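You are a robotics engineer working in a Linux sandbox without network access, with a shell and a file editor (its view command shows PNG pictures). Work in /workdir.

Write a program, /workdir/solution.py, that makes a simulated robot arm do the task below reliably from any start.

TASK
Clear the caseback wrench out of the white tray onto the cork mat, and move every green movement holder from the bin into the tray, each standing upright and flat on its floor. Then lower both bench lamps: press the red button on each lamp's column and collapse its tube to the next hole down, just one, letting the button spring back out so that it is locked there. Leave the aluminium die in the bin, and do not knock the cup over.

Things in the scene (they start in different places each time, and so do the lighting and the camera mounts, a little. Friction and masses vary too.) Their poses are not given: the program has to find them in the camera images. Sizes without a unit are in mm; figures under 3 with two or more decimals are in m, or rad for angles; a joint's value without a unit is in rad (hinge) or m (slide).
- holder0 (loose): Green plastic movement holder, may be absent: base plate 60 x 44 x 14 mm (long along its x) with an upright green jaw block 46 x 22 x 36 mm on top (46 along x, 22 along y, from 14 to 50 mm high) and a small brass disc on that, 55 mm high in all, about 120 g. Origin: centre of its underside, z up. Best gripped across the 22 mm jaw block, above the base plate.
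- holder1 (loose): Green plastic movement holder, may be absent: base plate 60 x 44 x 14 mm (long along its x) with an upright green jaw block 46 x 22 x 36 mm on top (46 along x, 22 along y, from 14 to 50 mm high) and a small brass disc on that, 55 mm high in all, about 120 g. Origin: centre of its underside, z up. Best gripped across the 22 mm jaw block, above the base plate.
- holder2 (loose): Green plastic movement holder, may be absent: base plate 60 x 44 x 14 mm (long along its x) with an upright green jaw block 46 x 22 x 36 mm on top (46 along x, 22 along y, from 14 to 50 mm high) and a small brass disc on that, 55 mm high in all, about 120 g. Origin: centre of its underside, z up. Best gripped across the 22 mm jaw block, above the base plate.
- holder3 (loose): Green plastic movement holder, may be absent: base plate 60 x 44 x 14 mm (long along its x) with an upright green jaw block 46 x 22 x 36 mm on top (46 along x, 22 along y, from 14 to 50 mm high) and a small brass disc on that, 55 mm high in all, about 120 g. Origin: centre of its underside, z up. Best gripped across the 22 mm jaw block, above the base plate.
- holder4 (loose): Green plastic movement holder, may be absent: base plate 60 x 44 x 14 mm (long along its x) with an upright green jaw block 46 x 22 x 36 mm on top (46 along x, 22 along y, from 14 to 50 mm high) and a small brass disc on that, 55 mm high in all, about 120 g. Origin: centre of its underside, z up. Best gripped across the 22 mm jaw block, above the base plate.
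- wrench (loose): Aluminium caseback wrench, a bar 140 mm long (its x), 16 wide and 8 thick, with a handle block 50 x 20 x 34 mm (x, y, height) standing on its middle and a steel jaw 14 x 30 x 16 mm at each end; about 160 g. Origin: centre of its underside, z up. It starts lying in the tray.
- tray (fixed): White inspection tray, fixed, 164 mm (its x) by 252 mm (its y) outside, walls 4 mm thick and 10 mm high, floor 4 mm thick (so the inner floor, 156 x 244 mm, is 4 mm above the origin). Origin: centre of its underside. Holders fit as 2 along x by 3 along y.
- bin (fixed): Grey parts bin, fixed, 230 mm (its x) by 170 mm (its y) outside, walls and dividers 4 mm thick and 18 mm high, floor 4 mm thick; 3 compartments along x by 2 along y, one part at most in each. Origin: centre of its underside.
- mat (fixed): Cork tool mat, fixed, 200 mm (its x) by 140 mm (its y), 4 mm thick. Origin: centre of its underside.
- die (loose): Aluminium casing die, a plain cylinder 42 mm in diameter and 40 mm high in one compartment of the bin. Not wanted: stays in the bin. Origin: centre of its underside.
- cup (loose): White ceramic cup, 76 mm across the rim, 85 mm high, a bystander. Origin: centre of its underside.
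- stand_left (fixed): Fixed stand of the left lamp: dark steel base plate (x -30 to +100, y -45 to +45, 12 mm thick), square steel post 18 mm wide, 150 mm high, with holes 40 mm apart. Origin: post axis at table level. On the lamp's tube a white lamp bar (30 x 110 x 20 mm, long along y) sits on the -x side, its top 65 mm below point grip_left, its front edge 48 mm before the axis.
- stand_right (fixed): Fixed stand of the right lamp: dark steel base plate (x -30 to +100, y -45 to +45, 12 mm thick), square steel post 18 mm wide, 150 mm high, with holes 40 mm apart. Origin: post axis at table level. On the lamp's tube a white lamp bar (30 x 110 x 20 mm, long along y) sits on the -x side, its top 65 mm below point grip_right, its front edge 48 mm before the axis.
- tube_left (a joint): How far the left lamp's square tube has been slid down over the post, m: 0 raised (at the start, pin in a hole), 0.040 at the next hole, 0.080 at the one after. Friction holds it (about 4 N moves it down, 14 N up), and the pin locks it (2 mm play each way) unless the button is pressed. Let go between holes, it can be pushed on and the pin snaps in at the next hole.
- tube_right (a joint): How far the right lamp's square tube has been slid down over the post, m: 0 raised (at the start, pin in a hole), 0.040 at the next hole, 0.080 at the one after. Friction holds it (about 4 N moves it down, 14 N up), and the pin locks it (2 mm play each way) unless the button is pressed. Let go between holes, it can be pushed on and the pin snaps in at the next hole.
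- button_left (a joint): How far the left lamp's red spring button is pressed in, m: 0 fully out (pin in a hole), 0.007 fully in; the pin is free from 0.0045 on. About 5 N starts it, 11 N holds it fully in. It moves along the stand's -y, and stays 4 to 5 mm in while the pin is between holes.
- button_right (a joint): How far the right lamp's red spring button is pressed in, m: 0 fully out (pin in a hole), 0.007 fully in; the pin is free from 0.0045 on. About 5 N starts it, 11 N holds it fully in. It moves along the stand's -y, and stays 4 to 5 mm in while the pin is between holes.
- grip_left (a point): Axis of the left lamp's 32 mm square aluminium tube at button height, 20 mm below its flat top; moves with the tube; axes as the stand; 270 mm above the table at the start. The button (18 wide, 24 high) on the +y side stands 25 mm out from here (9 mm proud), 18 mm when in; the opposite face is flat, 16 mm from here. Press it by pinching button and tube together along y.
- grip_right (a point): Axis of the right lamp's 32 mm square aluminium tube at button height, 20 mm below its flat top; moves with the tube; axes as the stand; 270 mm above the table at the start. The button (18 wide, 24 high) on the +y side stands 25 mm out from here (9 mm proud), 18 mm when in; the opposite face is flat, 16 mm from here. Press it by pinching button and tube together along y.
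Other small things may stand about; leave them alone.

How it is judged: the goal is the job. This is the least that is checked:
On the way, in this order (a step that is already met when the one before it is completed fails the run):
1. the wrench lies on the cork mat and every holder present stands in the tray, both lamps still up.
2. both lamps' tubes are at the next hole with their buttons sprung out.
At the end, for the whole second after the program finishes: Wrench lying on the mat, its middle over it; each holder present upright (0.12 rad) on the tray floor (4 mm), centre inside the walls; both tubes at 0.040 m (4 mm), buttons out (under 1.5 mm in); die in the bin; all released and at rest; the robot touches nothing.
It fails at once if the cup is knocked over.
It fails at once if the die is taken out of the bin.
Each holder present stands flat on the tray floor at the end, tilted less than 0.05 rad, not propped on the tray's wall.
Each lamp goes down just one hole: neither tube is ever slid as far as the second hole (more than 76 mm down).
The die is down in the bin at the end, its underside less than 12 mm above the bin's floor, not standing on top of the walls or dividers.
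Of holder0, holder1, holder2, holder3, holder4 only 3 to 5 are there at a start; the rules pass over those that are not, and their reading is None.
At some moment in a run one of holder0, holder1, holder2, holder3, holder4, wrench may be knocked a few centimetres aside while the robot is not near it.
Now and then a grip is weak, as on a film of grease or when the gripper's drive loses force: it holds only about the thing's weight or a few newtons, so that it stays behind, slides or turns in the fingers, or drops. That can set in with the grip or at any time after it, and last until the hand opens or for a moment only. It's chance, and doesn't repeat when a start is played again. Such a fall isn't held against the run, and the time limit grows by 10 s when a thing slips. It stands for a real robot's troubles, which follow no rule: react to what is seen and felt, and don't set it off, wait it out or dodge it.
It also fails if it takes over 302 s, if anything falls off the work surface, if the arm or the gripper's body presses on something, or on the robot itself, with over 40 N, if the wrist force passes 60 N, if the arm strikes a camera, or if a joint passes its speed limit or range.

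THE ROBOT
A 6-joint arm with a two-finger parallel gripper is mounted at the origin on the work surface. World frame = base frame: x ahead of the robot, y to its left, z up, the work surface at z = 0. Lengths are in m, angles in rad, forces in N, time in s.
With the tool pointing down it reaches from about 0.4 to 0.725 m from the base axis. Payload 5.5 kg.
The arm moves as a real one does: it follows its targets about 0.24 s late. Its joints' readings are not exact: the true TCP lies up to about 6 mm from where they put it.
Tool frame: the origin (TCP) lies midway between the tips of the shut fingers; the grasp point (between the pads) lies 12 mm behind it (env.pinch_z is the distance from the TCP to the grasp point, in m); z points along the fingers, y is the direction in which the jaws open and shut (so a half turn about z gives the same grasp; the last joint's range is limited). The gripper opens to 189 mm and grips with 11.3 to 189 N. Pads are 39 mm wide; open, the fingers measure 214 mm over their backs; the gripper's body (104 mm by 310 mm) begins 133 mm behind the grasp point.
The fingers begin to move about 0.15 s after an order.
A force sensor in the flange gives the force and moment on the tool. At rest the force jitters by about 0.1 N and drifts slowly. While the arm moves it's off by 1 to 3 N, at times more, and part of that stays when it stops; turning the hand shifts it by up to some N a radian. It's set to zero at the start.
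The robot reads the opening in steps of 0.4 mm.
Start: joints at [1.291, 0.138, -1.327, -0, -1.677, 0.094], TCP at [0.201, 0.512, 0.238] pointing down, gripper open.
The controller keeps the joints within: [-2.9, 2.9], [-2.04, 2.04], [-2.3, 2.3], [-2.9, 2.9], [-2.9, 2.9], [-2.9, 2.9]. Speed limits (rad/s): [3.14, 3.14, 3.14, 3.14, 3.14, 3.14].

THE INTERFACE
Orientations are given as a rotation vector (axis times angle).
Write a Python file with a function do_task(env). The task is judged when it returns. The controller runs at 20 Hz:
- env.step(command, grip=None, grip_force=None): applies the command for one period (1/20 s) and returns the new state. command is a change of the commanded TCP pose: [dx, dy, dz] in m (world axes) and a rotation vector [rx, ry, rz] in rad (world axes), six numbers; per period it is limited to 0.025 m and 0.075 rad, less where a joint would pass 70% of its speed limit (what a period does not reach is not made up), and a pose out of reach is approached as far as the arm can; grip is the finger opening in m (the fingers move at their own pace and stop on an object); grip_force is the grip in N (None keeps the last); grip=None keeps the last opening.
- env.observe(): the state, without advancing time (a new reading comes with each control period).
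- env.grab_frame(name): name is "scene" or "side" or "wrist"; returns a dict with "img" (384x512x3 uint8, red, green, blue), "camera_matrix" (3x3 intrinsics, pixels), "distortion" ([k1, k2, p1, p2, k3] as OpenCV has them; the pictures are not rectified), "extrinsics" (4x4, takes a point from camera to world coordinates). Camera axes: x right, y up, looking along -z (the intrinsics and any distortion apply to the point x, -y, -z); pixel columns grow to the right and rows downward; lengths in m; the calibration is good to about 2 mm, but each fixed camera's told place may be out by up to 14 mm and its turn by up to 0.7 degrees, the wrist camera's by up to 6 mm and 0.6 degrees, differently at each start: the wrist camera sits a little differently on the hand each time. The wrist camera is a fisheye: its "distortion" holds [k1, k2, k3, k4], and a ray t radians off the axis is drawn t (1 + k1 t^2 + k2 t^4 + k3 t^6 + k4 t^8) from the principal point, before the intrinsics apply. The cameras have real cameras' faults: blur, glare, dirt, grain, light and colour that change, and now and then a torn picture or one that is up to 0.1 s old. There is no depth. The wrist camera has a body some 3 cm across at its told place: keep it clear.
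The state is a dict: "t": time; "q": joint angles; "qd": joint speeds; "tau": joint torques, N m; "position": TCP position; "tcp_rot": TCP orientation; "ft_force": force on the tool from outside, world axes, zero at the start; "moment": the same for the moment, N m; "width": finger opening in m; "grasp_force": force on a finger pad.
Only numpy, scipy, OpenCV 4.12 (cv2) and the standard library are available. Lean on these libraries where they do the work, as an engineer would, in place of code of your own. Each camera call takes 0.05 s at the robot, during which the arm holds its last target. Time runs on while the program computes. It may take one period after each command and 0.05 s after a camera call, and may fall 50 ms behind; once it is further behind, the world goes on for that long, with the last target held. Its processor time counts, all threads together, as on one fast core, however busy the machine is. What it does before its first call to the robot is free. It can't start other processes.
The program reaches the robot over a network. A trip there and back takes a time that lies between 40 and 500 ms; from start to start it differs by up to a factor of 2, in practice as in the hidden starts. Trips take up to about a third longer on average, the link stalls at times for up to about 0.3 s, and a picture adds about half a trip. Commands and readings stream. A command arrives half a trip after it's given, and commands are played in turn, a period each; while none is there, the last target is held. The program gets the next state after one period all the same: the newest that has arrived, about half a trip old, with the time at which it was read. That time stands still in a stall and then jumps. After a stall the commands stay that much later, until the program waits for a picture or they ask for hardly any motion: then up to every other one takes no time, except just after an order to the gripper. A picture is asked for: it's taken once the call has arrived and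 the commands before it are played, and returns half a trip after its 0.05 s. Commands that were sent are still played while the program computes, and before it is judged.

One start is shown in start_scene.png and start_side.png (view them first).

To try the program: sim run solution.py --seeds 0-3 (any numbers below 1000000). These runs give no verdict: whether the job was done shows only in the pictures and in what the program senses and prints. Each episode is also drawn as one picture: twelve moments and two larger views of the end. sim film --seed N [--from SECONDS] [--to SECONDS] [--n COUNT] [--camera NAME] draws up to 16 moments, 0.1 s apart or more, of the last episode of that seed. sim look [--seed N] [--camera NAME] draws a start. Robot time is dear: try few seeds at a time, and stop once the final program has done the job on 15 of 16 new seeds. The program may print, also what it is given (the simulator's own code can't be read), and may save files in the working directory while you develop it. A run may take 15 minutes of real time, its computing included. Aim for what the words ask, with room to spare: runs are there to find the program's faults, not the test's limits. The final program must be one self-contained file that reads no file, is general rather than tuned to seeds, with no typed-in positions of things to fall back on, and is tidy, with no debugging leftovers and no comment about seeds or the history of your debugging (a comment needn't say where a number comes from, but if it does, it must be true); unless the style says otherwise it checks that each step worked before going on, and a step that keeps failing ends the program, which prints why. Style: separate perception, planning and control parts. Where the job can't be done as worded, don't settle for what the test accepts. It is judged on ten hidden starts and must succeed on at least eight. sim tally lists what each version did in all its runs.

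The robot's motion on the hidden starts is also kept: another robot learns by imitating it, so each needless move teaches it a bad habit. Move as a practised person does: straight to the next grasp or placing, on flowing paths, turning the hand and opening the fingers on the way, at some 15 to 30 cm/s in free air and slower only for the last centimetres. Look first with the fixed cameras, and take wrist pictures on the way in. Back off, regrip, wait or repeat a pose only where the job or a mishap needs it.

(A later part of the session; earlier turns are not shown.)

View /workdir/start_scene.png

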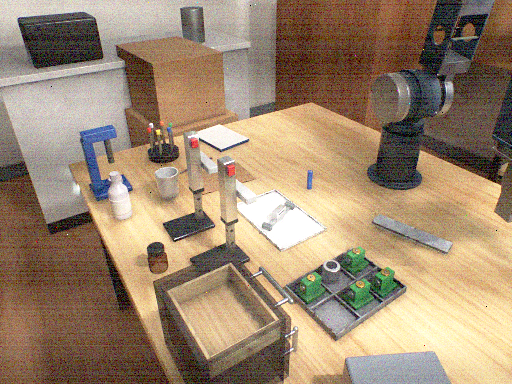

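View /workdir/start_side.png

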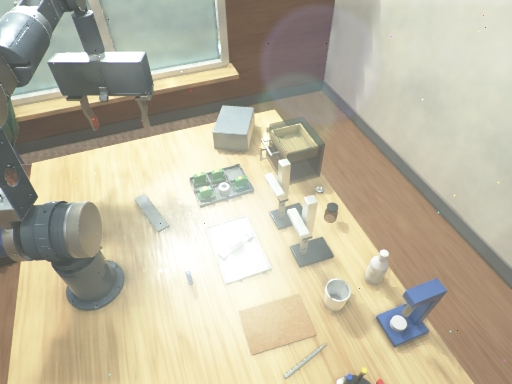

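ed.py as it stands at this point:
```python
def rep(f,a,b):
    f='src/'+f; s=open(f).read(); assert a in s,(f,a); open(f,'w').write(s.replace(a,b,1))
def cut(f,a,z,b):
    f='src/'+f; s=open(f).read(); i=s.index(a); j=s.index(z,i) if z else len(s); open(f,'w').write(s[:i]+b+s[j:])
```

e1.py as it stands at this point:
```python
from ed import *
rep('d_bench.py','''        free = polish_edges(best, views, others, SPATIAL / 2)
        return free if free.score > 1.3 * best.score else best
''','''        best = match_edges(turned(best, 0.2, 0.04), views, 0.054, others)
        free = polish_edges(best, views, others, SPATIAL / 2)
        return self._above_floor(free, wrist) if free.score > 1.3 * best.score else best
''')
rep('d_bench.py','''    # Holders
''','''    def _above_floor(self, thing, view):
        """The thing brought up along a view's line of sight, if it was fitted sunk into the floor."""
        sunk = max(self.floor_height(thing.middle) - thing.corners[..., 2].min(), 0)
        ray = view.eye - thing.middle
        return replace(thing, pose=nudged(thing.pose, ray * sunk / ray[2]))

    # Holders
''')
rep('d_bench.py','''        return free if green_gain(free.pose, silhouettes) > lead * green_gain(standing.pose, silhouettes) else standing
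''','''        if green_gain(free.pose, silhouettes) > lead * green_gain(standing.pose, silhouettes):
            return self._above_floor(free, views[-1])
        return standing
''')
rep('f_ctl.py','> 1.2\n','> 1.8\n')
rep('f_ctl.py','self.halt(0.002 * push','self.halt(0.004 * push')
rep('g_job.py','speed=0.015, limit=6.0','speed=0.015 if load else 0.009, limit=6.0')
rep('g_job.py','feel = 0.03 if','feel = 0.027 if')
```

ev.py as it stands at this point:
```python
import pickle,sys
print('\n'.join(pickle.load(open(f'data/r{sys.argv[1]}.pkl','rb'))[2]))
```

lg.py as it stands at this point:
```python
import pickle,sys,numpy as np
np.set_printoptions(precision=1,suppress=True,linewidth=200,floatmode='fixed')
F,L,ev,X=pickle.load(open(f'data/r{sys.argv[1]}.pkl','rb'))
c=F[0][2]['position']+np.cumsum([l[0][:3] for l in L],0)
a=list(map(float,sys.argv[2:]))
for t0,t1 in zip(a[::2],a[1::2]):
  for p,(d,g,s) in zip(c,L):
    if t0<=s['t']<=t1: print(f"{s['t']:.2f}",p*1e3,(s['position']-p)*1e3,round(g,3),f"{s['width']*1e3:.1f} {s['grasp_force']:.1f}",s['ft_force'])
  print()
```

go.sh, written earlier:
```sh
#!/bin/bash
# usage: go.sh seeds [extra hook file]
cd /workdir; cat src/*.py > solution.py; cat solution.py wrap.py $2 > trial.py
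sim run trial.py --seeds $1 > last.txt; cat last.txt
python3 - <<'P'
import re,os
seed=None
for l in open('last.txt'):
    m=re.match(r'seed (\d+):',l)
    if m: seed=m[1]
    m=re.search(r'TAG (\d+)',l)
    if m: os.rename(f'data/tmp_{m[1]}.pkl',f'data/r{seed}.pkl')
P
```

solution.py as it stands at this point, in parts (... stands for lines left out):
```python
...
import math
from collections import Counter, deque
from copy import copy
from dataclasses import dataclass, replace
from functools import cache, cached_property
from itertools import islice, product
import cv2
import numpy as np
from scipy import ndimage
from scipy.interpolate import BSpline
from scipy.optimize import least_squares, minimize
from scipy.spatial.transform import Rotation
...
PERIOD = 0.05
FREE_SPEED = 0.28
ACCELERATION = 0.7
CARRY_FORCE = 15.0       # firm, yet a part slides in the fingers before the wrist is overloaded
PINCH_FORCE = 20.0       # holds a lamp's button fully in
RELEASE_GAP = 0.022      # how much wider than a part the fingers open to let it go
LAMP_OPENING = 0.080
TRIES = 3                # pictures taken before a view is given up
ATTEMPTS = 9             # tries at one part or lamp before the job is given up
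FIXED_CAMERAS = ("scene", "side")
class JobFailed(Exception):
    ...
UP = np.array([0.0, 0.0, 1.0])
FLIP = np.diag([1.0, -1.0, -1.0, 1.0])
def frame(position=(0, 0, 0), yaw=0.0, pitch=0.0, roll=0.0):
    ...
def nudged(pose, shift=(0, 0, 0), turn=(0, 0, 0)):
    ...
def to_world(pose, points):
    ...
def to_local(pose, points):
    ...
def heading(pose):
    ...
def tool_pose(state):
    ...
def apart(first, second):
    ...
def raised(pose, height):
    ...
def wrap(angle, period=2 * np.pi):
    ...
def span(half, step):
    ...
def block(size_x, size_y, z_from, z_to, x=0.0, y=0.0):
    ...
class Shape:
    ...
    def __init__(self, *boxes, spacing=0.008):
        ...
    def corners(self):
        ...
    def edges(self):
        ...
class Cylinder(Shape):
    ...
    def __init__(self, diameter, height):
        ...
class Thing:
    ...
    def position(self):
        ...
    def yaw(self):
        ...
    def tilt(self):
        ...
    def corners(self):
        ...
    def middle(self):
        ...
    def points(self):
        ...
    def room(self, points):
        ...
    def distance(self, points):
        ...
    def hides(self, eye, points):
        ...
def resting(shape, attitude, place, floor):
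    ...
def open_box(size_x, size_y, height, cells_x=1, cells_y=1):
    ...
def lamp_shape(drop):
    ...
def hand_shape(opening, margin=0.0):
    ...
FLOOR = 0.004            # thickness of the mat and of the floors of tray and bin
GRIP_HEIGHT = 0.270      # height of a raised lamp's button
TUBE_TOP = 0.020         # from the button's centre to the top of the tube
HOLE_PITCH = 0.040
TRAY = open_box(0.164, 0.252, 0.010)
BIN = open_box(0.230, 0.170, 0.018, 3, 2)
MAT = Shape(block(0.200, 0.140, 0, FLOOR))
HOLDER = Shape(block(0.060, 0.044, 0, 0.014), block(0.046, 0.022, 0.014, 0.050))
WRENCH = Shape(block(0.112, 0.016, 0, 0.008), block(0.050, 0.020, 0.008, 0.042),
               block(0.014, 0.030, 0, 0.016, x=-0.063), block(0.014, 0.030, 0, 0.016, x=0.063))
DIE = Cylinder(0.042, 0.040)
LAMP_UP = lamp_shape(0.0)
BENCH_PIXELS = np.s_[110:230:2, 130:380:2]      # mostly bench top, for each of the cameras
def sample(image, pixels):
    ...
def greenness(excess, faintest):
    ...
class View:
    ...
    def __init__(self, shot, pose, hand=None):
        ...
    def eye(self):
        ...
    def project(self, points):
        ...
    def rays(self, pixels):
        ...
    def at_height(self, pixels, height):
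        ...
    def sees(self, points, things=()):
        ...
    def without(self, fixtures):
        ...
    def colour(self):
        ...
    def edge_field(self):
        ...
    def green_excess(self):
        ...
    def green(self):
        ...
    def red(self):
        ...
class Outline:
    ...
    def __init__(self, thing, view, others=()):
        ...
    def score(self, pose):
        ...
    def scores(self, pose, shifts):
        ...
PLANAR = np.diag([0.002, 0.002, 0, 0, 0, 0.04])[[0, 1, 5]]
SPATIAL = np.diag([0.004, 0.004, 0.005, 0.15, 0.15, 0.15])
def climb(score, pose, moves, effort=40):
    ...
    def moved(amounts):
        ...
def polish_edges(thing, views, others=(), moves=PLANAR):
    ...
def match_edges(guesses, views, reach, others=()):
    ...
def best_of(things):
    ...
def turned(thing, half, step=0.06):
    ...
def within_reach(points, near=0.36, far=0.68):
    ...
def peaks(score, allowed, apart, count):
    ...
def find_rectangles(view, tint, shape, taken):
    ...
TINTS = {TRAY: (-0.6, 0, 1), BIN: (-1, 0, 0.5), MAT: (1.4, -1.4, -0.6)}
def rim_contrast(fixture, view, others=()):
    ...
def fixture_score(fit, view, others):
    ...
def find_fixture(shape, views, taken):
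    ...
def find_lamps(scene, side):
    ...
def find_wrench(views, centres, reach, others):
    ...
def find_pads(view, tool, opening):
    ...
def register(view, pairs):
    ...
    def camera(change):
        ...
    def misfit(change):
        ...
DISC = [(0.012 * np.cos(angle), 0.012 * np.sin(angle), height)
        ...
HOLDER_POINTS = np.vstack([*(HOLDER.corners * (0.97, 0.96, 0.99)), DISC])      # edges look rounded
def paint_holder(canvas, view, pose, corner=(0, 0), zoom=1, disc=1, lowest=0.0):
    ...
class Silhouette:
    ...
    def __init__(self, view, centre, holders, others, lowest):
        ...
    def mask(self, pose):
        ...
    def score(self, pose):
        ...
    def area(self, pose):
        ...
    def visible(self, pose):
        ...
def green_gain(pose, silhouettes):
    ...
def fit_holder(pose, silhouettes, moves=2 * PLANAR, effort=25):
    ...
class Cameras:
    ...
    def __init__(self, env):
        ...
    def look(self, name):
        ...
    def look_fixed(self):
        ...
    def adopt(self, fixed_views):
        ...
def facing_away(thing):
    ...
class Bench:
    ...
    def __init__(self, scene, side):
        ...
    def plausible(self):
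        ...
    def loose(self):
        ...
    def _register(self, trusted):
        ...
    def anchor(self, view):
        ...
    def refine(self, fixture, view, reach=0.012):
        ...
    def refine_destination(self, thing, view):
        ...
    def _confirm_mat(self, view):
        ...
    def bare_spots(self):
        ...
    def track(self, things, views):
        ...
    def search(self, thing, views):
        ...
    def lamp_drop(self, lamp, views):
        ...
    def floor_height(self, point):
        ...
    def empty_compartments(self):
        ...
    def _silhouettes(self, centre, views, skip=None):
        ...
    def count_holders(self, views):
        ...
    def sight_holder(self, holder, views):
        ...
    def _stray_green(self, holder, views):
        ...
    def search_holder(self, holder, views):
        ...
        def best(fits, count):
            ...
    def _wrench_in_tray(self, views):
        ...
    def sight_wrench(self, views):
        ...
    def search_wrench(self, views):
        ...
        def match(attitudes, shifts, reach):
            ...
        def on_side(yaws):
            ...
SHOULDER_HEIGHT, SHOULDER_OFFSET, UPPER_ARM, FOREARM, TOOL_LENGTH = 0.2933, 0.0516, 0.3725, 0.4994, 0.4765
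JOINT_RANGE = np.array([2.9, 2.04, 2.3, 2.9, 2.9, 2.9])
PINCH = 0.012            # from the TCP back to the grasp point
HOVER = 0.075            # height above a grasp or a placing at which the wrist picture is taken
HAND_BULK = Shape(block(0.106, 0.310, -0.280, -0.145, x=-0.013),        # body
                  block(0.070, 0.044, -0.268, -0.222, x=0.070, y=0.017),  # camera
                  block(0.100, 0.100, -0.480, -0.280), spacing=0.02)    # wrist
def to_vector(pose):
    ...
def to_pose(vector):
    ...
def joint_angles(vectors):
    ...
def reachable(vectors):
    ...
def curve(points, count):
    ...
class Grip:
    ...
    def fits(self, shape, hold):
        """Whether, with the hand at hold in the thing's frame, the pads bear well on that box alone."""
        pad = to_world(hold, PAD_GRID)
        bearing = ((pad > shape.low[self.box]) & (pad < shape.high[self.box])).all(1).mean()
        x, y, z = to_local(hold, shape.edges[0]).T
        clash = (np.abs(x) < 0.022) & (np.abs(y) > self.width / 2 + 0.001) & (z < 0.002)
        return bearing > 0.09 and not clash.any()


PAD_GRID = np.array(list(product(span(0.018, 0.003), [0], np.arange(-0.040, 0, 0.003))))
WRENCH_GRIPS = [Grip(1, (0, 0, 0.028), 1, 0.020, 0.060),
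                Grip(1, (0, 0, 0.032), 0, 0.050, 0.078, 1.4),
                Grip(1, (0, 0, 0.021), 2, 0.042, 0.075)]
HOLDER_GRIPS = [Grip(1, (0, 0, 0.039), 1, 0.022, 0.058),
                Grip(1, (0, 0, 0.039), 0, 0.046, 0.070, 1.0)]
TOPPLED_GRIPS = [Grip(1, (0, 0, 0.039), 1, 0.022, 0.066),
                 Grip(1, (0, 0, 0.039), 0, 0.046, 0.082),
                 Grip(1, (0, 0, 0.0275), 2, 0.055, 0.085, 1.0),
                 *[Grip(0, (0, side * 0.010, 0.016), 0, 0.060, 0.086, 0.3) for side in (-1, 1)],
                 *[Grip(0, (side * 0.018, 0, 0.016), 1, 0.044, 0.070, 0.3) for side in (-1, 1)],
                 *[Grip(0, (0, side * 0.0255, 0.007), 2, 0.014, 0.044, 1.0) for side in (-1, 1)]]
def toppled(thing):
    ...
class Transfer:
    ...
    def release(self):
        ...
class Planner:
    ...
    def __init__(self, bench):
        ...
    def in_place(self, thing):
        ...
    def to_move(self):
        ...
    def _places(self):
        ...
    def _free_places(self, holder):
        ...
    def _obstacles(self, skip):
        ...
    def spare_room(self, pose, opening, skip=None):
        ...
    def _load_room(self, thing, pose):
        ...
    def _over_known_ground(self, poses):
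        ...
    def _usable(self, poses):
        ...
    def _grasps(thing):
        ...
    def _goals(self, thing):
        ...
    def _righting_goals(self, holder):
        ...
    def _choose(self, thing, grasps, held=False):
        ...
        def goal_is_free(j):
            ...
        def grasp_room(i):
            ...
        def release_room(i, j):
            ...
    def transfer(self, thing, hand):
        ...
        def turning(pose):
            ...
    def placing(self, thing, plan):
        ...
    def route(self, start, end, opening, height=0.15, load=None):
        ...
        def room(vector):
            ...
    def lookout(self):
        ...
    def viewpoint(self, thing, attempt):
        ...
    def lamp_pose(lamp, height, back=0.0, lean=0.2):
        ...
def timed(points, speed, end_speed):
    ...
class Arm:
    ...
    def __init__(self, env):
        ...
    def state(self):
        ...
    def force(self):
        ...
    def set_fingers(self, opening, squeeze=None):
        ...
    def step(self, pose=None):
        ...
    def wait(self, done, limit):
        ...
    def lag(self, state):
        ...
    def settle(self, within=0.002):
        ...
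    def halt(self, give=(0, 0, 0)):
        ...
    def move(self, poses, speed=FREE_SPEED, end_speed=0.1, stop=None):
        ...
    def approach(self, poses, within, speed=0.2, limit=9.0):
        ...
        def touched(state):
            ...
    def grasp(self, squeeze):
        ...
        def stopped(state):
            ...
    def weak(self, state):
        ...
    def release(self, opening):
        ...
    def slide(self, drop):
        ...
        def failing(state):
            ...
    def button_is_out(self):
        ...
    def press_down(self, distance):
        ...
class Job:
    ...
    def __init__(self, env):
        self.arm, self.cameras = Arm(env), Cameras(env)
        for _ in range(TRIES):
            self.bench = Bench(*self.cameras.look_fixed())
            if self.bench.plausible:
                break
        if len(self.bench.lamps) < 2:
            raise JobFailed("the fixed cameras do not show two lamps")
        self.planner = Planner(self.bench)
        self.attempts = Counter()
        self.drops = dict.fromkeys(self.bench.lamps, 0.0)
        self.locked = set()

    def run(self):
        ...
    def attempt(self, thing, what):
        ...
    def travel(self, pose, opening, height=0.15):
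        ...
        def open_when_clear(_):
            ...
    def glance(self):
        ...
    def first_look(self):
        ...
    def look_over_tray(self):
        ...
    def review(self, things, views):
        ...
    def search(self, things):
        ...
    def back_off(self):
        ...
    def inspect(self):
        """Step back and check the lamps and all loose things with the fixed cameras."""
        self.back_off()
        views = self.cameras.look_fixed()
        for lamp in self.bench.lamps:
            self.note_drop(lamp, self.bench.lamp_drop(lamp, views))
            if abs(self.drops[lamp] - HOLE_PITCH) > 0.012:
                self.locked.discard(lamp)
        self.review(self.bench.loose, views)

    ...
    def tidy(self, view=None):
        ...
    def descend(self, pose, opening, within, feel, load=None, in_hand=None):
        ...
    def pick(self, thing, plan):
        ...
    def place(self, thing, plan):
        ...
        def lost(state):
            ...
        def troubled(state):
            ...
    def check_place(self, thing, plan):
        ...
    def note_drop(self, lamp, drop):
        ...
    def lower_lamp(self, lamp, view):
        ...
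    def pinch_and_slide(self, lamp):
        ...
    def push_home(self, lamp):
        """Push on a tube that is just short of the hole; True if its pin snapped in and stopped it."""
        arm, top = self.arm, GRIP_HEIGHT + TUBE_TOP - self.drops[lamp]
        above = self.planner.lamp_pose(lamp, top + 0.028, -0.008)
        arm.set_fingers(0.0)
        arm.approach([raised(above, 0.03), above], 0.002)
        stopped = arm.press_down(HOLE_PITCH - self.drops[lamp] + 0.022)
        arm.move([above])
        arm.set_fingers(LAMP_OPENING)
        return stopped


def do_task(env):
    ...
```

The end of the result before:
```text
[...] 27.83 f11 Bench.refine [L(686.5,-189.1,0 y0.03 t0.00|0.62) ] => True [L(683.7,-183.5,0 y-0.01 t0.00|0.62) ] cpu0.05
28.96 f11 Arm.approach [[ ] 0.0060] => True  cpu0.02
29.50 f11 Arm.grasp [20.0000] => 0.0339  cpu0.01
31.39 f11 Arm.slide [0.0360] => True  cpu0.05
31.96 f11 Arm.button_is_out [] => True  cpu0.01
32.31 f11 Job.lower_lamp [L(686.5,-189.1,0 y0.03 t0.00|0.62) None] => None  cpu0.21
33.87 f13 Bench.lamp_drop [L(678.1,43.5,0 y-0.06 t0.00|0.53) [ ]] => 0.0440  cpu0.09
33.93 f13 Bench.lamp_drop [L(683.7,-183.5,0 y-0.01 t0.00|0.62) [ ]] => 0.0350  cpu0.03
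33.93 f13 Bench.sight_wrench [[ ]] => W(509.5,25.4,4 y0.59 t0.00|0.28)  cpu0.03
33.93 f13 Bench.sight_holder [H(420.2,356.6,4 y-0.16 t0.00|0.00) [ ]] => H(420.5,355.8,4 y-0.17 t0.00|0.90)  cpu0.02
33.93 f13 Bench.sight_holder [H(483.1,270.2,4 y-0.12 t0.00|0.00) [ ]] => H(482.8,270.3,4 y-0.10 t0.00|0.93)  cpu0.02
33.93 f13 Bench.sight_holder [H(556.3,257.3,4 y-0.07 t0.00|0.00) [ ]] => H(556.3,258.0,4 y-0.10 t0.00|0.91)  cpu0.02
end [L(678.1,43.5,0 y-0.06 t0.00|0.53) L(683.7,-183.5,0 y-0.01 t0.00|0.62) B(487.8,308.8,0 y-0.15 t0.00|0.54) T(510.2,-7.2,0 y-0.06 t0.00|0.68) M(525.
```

```bash
cd /workdir && cat > e1.py <<'E'
from ed import *
rep('g_job.py','''        self.locked = set()
''','''        self.locked, self.pushed_home = set(), set()
''')
rep('g_job.py','''            if abs(self.drops[lamp] - HOLE_PITCH) > 0.012:
''','''            # A tube that has withstood a push is trusted over small errors in the pictures.
            allowed = 0.012 if lamp in self.pushed_home else 0.0035
            if not -0.012 < HOLE_PITCH - self.drops[lamp] < allowed:
''')
rep('g_job.py','''        arm.set_fingers(LAMP_OPENING)
        return stopped''','''        arm.set_fingers(LAMP_OPENING)
        if stopped:
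            self.pushed_home.add(lamp)
        return stopped''')
rep('e_plan.py','''                Grip(1, (0, 0, 0.039), 0, 0.046, 0.070, 1.0)]''','''                Grip(1, (0, 0, 0.039), 0, 0.046, 0.070, 1.0),
                Grip(1, (0, 0, 0.039), 1, 0.022, 0.038, 1.5)]''')
E
python3 e1.py; cat src/*.py > solution.py; awk 'length>110{print FNR": "length": "$0}' solution.py; python3 -m pyflakes solution.py; python3 - <<'E'
import re,collections
s=open('solution.py').read()
c=collections.Counter(re.findall(r'[A-Za-z_]\w*',s))
for n in set(re.findall(r'(?:def|class) (\w+)',s)+re.findall(r'^([A-Z_]+) =',s,re.M)):
    if c[n]<2: print('unused',n)
E
./go.sh 14 hook_lamp.py; ./go.sh 15,16 hook_drop.py
```

```text
1140: 111:         x, y, z = (poses[:, :3, :3] @ HAND_BULK.corners.reshape(-1, 3).T + poses[:, :3, 3:]).transpose(1, 0, 2)
1522: 111:         arm.move(self.planner.route(arm.target, pose, min(opening, arm.opening), height), stop=open_when_clear)
1615: 118:             return arm.approach(path, 0.01) and arm.approach([pose], 0.003, speed=0.015 if load else 0.009, limit=6.0)
unused do_task
seed 14: ran (45.24 s, 2.12 s of it while the program computed)
  peaks (forces smoothed over 0.04 s; joint_speed as a share of its limit): {'wrist_N': 32.95, 'joint_speed': 0.39}
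  printed:
    DONE
    TAG 10646586 holders 5 picks 0 searches 0 halts 2
seed 14 drawn, picture: /workdir/pics/film_50_14.png
1 run
seed 15: ran (107.73 s, 5.71 s of it while the program computed)
  peaks (forces smoothed over 0.04 s; joint_speed as a share of its limit): {'wrist_N': 22.23, 'joint_speed': 0.5}
  printed:
    DONE
    TAG 10474838 holders 3 picks 10 searches 7 halts 2
seed 16: stopped at 48.83 s: the force at the wrist passed 60 N (48.83 s, 4.04 s of it while the program computed)
  peaks (forces smoothed over 0.04 s; joint_speed as a share of its limit): {'wrist_N': 69.07, 'joint_speed': 0.48}
  printed:
    TAG 10748540 holders 3 picks 5 searches 3 halts 2
seed 15 drawn, picture: /workdir/pics/film_52_15.png
seed 16 drawn, picture: /workdir/pics/film_52_16.png
2 run
```

```bash
cd /workdir && python3 ev.py 14 | grep -E "slide|button|lamp_drop|press" | cut -c1-130;  python3 ev.py 16 | grep -v route | cut -c1-200 | tail -32; python3 lg.py 16 46 49; python3 ev.py 15 | grep -E "HOOK|search|pick|halt|grasp" | cut -c1-200
```

View /workdir/pics/film_52_16.png

```text
11.07 f4 Arm.slide [0.0200] => True  cpu0.04
11.71 f4 Arm.button_is_out [] => False  cpu0.01
13.79 f6 Bench.lamp_drop [L(694.2,61.1,0 y-0.01 t0.00|0.44) [ ]] => 0.0200  cpu0.13
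13.79 f6 Bench.lamp_drop [L(680.0,-151.9,0 y-0.07 t0.00|0.53) [ ]] => 0.0000  cpu0.03
18.70 f7 Arm.slide [0.0140] => True  cpu0.05
19.32 f7 Arm.button_is_out [] => False  cpu0.02
21.63 f9 Bench.lamp_drop [L(692.5,61.4,0 y-0.00 t0.00|0.44) [ ]] => 0.0360  cpu0.15
21.63 f9 Bench.lamp_drop [L(680.0,-151.9,0 y-0.07 t0.00|0.53) [ ]] => 0.0000  cpu0.02
27.23 f10 Arm.press_down [0.0260] => True  cpu0.10
33.48 f11 Arm.slide [0.0360] => True  cpu0.15
34.15 f11 Arm.button_is_out [] => False  cpu0.03
36.36 f13 Bench.lamp_drop [L(692.7,61.4,0 y0.00 t0.00|0.44) [ ]] => 0.0420  cpu0.15
36.36 f13 Bench.lamp_drop [L(677.2,-150.9,0 y-0.10 t0.00|0.53) [ ]] => 0.0360  cpu0.02
42.02 f14 Arm.press_down [0.0260] => True  cpu0.09
43.67 f16 Bench.lamp_drop [L(692.7,61.4,0 y0.00 t0.00|0.44) [ ]] => 0.0410  cpu0.09
43.74 f16 Bench.lamp_drop [L(677.3,-150.2,0 y-0.10 t0.00|0.53) [ ]] => 0.0430  cpu0.04
21.11 f9 Arm.approach [[  ] 0.0300] => True  cpu0.05
21.65 f9 Arm.grasp [15.0000] => 0.0218  cpu0.04
21.65 f9 Job.pick [H(591.7,221.1,4 y0.13 t0.00|0.00) ax1 [0.596, 0.222, 0.032, 0.126, -0.4, -0.0]->[0.463, -0.056, 0.032, 1.532, -0.4, 0.0]] => True  cpu0.10
22.30 HOOK drop
24.54 f12 Bench.search [H(558.5,150.7,104 y0.46 t0.01|0.00) [  ]] => None [H(576.7,139.9,27 y0.59 t1.79|0.85) [  ]] cpu1.07
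24.54 f12 Job.place [H(591.7,221.1,4 y0.13 t0.00|0.00) ax1 [0.596, 0.222, 0.032, 0.126, -0.4, -0.0]->[0.463, -0.056, 0.032, 1.532, -0.4, 0.0]] => None  cpu1.21
24.69 f12 Planner.transfer [H(576.7,139.9,27 y0.59 t1.79|0.85) ] => ax0 [0.588, 0.124, 0.021, -0.99, -0.15, 0.082]->[0.364, 0.091, 0.019, -1.325, -0.091, 0.0]  cpu0.34
27.27 f13 Bench.sight_holder [H(444.2,209.4,4 y0.14 t0.00|0.00) []] => None  cpu0.01
27.27 f13 Bench.sight_holder [H(518.8,222.9,4 y0.14 t0.00|0.00) []] => None  cpu0.01
27.27 f13 Bench.sight_holder [H(576.7,139.9,27 y0.59 t1.79|0.85) []] => H(576.4,142.0,27 y0.57 t1.79|0.94)  cpu0.01
27.32 f13 Planner.transfer [H(576.4,142.0,27 y0.57 t1.79|0.85) ] => ax0 [0.587, 0.126, 0.021, -1.016, -0.15, 0.082]->[0.364, 0.091, 0.019, -1.325, -0.091, 0.0]  cpu0.14
28.20 f13 Arm.approach [[  ] 0.0100] => True  cpu0.05
31.41 f13 Arm.approach [[] 0.0030] => True  cpu0.20
31.91 f13 Arm.grasp [15.0000] => 0.0612  cpu0.03
31.91 f13 Job.pick [H(576.4,142.0,27 y0.57 t1.79|0.85) ax0 [0.587, 0.126, 0.021, -1.016, -0.15, 0.082]->[0.364, 0.091, 0.019, -1.325, -0.091, 0.0]] => True  cpu0.29
34.46 f13 Arm.approach [[  ] 0.0100] => True  cpu0.07
36.44 f13 Arm.halt [] => None  cpu0.05
37.21 f13 Arm.approach [[] 0.0030] => False  cpu0.22
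39.90 f16 Bench.search [H(359.6,110.1,26 y0.25 t1.85|0.85) [  ]] => None [H(358.5,111.2,28 y0.21 t1.87|0.83) [  ]] cpu0.90
39.90 f16 Job.place [H(576.4,142.0,27 y0.57 t1.79|0.85) ax0 [0.587, 0.126, 0.021, -1.016, -0.15, 0.082]->[0.364, 0.091, 0.019, -1.325, -0.091, 0.0]] => None  cpu1.43
40.21 f16 Planner.transfer [H(358.5,111.2,28 y0.21 t1.87|0.83) ] => ax0 [0.361, 0.101, 0.028, -1.277, 0.746, 0.129]->[0.361, 0.098, 0.02, -1.086, -0.626, 0.0]  cpu1.54
41.68 f17 Bench.sight_holder [H(444.2,209.4,4 y0.14 t0.00|0.00) []] => H(442.6,208.9,4 y0.18 t0.00|0.89)  cpu0.02
41.68 f17 Bench.sight_holder [H(518.8,222.9,4 y0.14 t0.00|0.00) []] => H(518.4,225.9,4 y0.11 t0.00|0.97)  cpu0.01
41.68 f17 Bench.sight_holder [H(358.5,111.2,28 y0.21 t1.87|0.83) []] => H(358.7,110.4,28 y0.20 t1.87|0.87)  cpu0.01
41.89 f17 Planner.transfer [H(358.7,110.4,28 y0.20 t1.87|0.83) ] => ax0 [0.361, 0.101, 0.028, -1.286, 0.746, 0.129]->[0.361, 0.098, 0.02, -1.086, -0.626, 0.0]  cpu0.93
42.82 f17 Arm.approach [[  ] 0.0100] => True  cpu0.03
46.16 f17 Arm.approach [[] 0.0030] => True  cpu0.12
46.72 f17 Arm.grasp [15.0000] => 0.0608  cpu0.02
46.72 f17 Job.pick [H(358.7,110.4,28 y0.20 t1.87|0.83) ax0 [0.361, 0.101, 0.028, -1.286, 0.746, 0.129]->[0.361, 0.098, 0.02, -1.086, -0.626, 0.0]] => True  cpu0.19
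47.21 HOOK drop
48.02 f17 Arm.halt [] => None  cpu0.03
end [L(681.2,58.2,0 y0.23 t0.00|0.44) L(689.0,-183.2,0 y-0.11 t0.00|0.58) B(513.8,261.0,0 y0.11 t0.00|0.52) T(499.5,-33.9,0 y-0.04 t0.00|0.56) M(480.1,-306.5,0 y0.05 t0.00|0.35) W(480.1,-306.5,4 y0.05
46.05 [361.0 100.5  27.9] [0.1 0.1 3.7] 0.086 86.2 0.0 [-2.3  4.4  2.0]
46.09 [361.0 100.5  27.9] [0.1 0.1 3.4] 0.086 86.2 0.0 [-2.2  5.2  2.3]
46.16 [361.0 100.5  27.9] [0.1 0.0 2.8] 0.086 86.2 0.0 [-1.8  4.8  2.1]
46.21 [361.0 100.5  27.9] [0.1 0.0 2.3] 0.0 86.2 0.0 [-2.1  4.7  2.5]
46.27 [361.0 100.5  27.9] [0.1 0.0 1.8] 0.0 86.2 0.0 [-2.2  5.1  2.3]
46.31 [361.0 100.5  27.9] [0.1 0.0 1.4] 0.0 86.2 0.0 [-2.4  4.5  2.5]
46.37 [361.0 100.5  27.9] [0.0 0.0 1.1] 0.0 86.2 0.0 [-2.3  5.0  1.8]
46.42 [361.0 100.5  27.9] [0.1 0.0 0.8] 0.0 86.2 0.0 [-1.9  5.1  1.9]
46.46 [361.0 100.5  27.9] [0.1 0.0 0.7] 0.0 86.2 0.0 [-2.3  4.9  2.1]
46.52 [361.0 100.5  27.9] [0.1 0.0 0.6] 0.0 85.0 0.0 [-1.7  5.1  2.2]
46.56 [361.0 100.5  27.9] [ 0.1 -0.0  0.5] 0.0 77.6 0.0 [-1.4  4.8  2.3]
46.61 [361.0 100.5  27.9] [ 0.0 -0.0  0.5] 0.0 65.1 0.0 [-1.4  4.9  2.1]
46.66 [361.0 100.5  27.9] [0.0 0.0 0.5] 0.0 60.8 14.8 [-1.5  5.1  2.3]
46.72 [361.0 100.5  27.9] [0.1 0.0 0.5] 0.0 60.8 14.8 [-1.2  5.0  2.5]
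46.76 [361.0 100.5  29.3] [ 0.1 -0.0 -1.0] 0.0 60.8 14.8 [-1.5  5.3  2.8]
46.80 [361.0 100.5  31.4] [ 0.0  0.0 -3.1] 0.0 60.8 14.8 [-1.0  5.1  2.5]
46.86 [361.0 100.5  35.6] [ 0.1  0.0 -7.3] 0.0 60.8 14.8 [-1.3  5.1  3.2]
46.90 [361.0 100.5  41.6] [  0.0   0.0 -13.3] 0.0 60.8 14.8 [-0.7  5.5  2.7]
46.96 [361.0 100.5  49.4] [  0.2   0.2 -21.0] 0.0 60.8 14.8 [-1.9  4.8  1.8]
47.00 [361.0 100.5  58.8] [  0.2   0.2 -30.4] 0.0 60.8 14.8 [-1.9  5.0  1.5]
47.03 [361.0 100.5  70.0] [  0.2   0.2 -41.6] 0.0 60.8 14.8 [-1.8  5.0  1.4]
47.12 [361.0 100.5  82.9] [  0.2   0.2 -54.5] 0.0 60.8 14.8 [-2.1  5.2 -0.4]
47.16 [361.0 100.4  96.7] [  0.4   0.2 -67.7] 0.0 60.8 14.8 [-0.8  4.1 -1.7]
47.21 [361.0 100.3 109.6] [ -0.1   0.6 -78.1] 0.0 60.8 14.8 [-1.2  4.2 -1.2]
47.27 [361.0 100.3 120.2] [ -1.3   1.5 -83.6] 0.067 60.8 14.8 [-2.4  4.2 -2.3]
47.31 [361.0 100.2 128.4] [ -2.0   2.5 -86.9] 0.067 60.8 14.8 [-3.4  4.6 -3.7]
47.33 [361.0 100.1 134.6] [ -2.0   3.1 -89.4] 0.067 60.8 14.8 [-2.0  4.9 -1.8]
47.42 [361.0 100.0 139.3] [ -1.4   3.4 -79.9] 0.0 60.8 14.8 [-1.6  3.5 -2.6]
47.46 [361.0  99.9 142.9] [ -1.3   3.3 -75.2] 0.0 60.8 14.8 [-2.1  3.4 -2.0]
47.52 [361.0  99.8 145.5] [ -1.3   3.2 -65.5] 0.0 60.8 14.8 [-1.2  2.6  0.2]
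47.57 [361.0  99.7 147.5] [ -1.4   3.2 -57.0] 0.0 62.0 0.0 [-2.0  3.0  1.7]
47.59 [360.9 100.1 141.2] [ -1.4   2.8 -45.6] 0.0 64.0 0.0 [-1.9  3.9  1.7]
47.65 [360.7 100.4 134.8] [ -1.9   2.4 -28.6] 0.0 65.9 0.0 [-1.3  3.5  1.5]
47.71 [360.6 100.8 128.5] [ -3.8   2.3 -13.1] 0.0 66.3 0.0 [-0.3  3.7  2.5]
47.76 [360.4 101.1 122.2] [-5.9  2.0 -0.4] 0.0 58.5 0.0 [-2.9  3.9  1.7]
47.82 [360.2 101.5 115.9] [-6.3  1.2 12.3] 0.0 43.7 0.0 [-2.7  6.6  2.6]
47.86 [360.1 101.8 109.5] [-5.4  0.6 22.9] 0.0 32.0 0.0 [-2.8  8.3  4.6]
47.91 [359.9 102.2 103.2] [-3.3  0.3 33.3] 0.0 17.2 0.0 [-3.4  9.4  5.1]
47.97 [359.8 102.5  96.9] [-0.7  0.2 41.4] 0.0 5.1 0.0 [-1.9  9.8  6.4]
48.02 [359.6 102.9  90.5] [ 0.2 -2.0 46.1] 0.0 1.9 0.0 [-2.4  5.4  4.4]
48.07 [359.6 102.8  89.8] [ 0.3 -2.7 43.5] 0.0 0.8 0.0 [-3.2  6.1  3.1]
48.09 [359.7 102.8  87.4] [ 0.3 -2.5 43.6] 0.0 0.4 0.0 [-2.6  6.4  2.6]
48.17 [359.8 102.6  83.6] [ 1.1 -2.1 39.4] 0.0 0.4 0.0 [-1.7  5.9  1.9]
48.20 [359.9 102.4  78.1] [ 1.3 -1.9 40.9] 0.0 0.4 0.0 [-0.7  5.2  2.8]
48.27 [360.0 102.2  71.2] [ 0.6 -1.4 39.5] 0.0 0.4 0.0 [-1.2  4.9  1.0]
48.32 [360.2 101.8  62.7] [-0.3 -0.9 41.8] 0.0 0.4 0.0 [-1.0  4.2 -0.8]
48.37 [360.4 101.5  54.7] [-0.7 -0.5 44.9] 0.0 0.4 0.0 [-1.4  3.3 -0.0]
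48.41 [360.6 101.3  48.2] [-0.7 -0.2 48.0] 0.0 0.4 0.0 [-2.0  3.7  0.5]
48.46 [360.7 101.1  43.1] [-0.3 -0.0 49.6] 0.0 0.4 0.0 [-1.1  3.5  0.8]
48.51 [360.8 101.0  39.1] [-0.2  0.2 50.2] 0.0 0.4 0.0 [-1.6  4.3  2.6]
48.56 [360.9 100.8  35.9] [-1.1  0.7 49.3] 0.0 0.4 0.0 [-2.7  5.1  3.4]
48.61 [360.9 100.7  33.4] [-1.2  0.9 46.5] 0.0 0.4 0.0 [-2.2  4.4  2.7]
48.67 [361.0 100.7  31.4] [-0.7  0.7 41.3] 0.0 0.4 0.0 [-1.1  4.0  2.5]
48.71 [361.0 100.6  29.8] [-0.5  0.5 37.5] 0.0 0.4 0.0 [-2.3  4.6  2.6]
48.75 [361.0 100.6  28.6] [-0.4  0.4 33.5] 0.0 0.4 0.0 [-0.9  4.1  1.6]

6.97 f3 Arm.grasp [15.0000] => 0.0199  cpu0.02
6.97 f3 Job.pick [W(497.1,27.5,4 y0.97 t0.00|0.46) ax1 [0.497, 0.027, 0.02, 0.974, 0.0, 0.0]->[0.493, -0.305, 0.02, 0.095, 0.0, 0.0]] => True  cpu0.11
7.87 HOOK drop
10.82 f6 Bench.search [W(496.2,-132.2,132 y0.55 t0.00|0.46) [  ]] => None [W(505.1,-93.8,7 y0.53 t0.15|0.17) [  ]] cpu3.73
17.07 f7 Arm.grasp [15.0000] => 0.0199  cpu0.03
17.07 f7 Job.pick [W(504.9,-94.8,7 y0.53 t0.15|0.17) ax1 [0.507, -0.096, 0.026, 0.521, -0.079, 0.153]->[0.494, -0.304, 0.024, 0.095, -0.084, -0.0]] => True  cpu0.30
24.52 f11 Bench.search [W(497.5,-301.4,4 y0.09 t0.00|0.17) [  ]] => None [W(497.2,-299.9,4 y0.08 t0.00|0.38) [  ]] cpu1.49
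28.77 f12 Arm.grasp [15.0000] => 0.0218  cpu0.02
28.77 f12 Job.pick [H(581.9,222.8,4 y-0.07 t0.00|0.00) ax1 [0.583, 0.223, 0.031, -0.073, -0.08, 0.0]->[0.494, -0.086, 0.031, -0.115, -0.08, 0.0]] => True  cpu0.08
29.39 HOOK drop
31.53 f15 Bench.search [H(564.0,140.0,114 y-0.08 t0.01|0.00) [  ]] => None [H(578.5,151.1,13 y-0.67 t0.51|0.83) [  ]] cpu1.26
37.86 f16 Arm.grasp [15.0000] => 0.0218  cpu0.02
37.86 f16 Job.pick [H(578.5,151.1,13 y-0.67 t0.51|0.83) ax1 [0.573, 0.139, 0.037, -0.722, 0.0, 0.506]->[0.494, -0.086, 0.031, -0.115, -0.099, -0.0]] => True  cpu0.28
42.61 f17 Arm.halt [] => None  cpu0.00
45.56 f20 Bench.search [H(493.6,-87.3,4 y-0.12 t0.00|0.83) [  ]] => None [H(492.2,-86.3,4 y-0.10 t0.00|0.87) [  ]] cpu0.32
49.27 f21 Arm.grasp [15.0000] => 0.0218  cpu0.04
49.27 f21 Job.pick [H(585.6,304.5,4 y-0.03 t0.00|0.00) ax1 [0.586, 0.304, 0.031, -0.028, 0.0, 0.0]->[0.503, -0.012, 0.031, -0.119, 0.0, 0.0]] => True  cpu0.09
49.49 f21 Arm.halt [] => None  cpu0.00
52.41 f22 Arm.grasp [15.0000] => 0.0218  cpu0.02
52.41 f22 Job.pick [H(586.5,305.2,4 y-0.04 t0.00|0.00) ax1 [0.586, 0.305, 0.031, -0.037, 0.0, 0.0]->[0.503, -0.012, 0.031, -0.119, 0.0, 0.0]] => True  cpu0.08
59.74 f24 Arm.grasp [15.0000] => 0.0218  cpu0.02
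59.74 f24 Job.pick [H(436.1,231.2,4 y-0.01 t0.00|0.00) ax1 [0.436, 0.231, 0.031, -0.014, 0.0, 0.0]->[0.511, 0.066, 0.031, -0.115, 0.0, 0.0]] => True  cpu0.07
60.61 HOOK drop
63.39 f27 Bench.search [H(492.0,101.8,113 y-0.09 t0.00|0.00) [  ]] => None [H(496.5,151.0,24 y-2.99 t1.31|0.77) [  ]] cpu1.02
71.04 f28 Arm.grasp [15.0000] => 0.0601  cpu0.02
71.04 f28 Job.pick [H(496.5,151.0,24 y-2.99 t1.31|0.77) ax0 [0.495, 0.155, 0.033, -1.484, -0.748, 0.096]->[0.373, 0.006, 0.014, -0.115, 0.304, -0.0]] => True  cpu0.33
78.47 f31 Bench.search [H(367.9,5.9,5 y-1.69 t0.25|0.77) [  ]] => None [H(364.4,6.5,0 y1.46 t0.00|0.86) [  ]] cpu0.25
82.17 f32 Arm.grasp [15.0000] => 0.0218  cpu0.04
82.17 f32 Job.pick [H(365.3,4.2,0 y1.46 t0.00|0.86) ax1 [0.365, 0.004, 0.027, 1.461, 0.0, 0.0]->[0.511, 0.066, 0.031, -0.115, 0.0, 0.0]] => True  cpu0.15
82.56 HOOK drop
84.23 f35 Bench.search [H(382.5,10.0,83 y1.27 t0.00|0.86) [  ]] => None [H(373.6,1.0,0 y1.35 t0.00|0.84) [  ]] cpu0.29
87.12 f36 Arm.grasp [15.0000] => 0.0218  cpu0.03
87.12 f36 Job.pick [H(374.1,-0.7,0 y1.39 t0.00|0.84) ax1 [0.374, -0.001, 0.027, 1.389, 0.0, 0.0]->[0.511, 0.066, 0.031, -0.115, 0.0, 0.0]] => True  cpu0.10
95.18 f38 Arm.grasp [20.0000] => 0.0339  cpu0.04
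101.99 f39 Arm.grasp [20.0000] => 0.0339  cpu0.06
```

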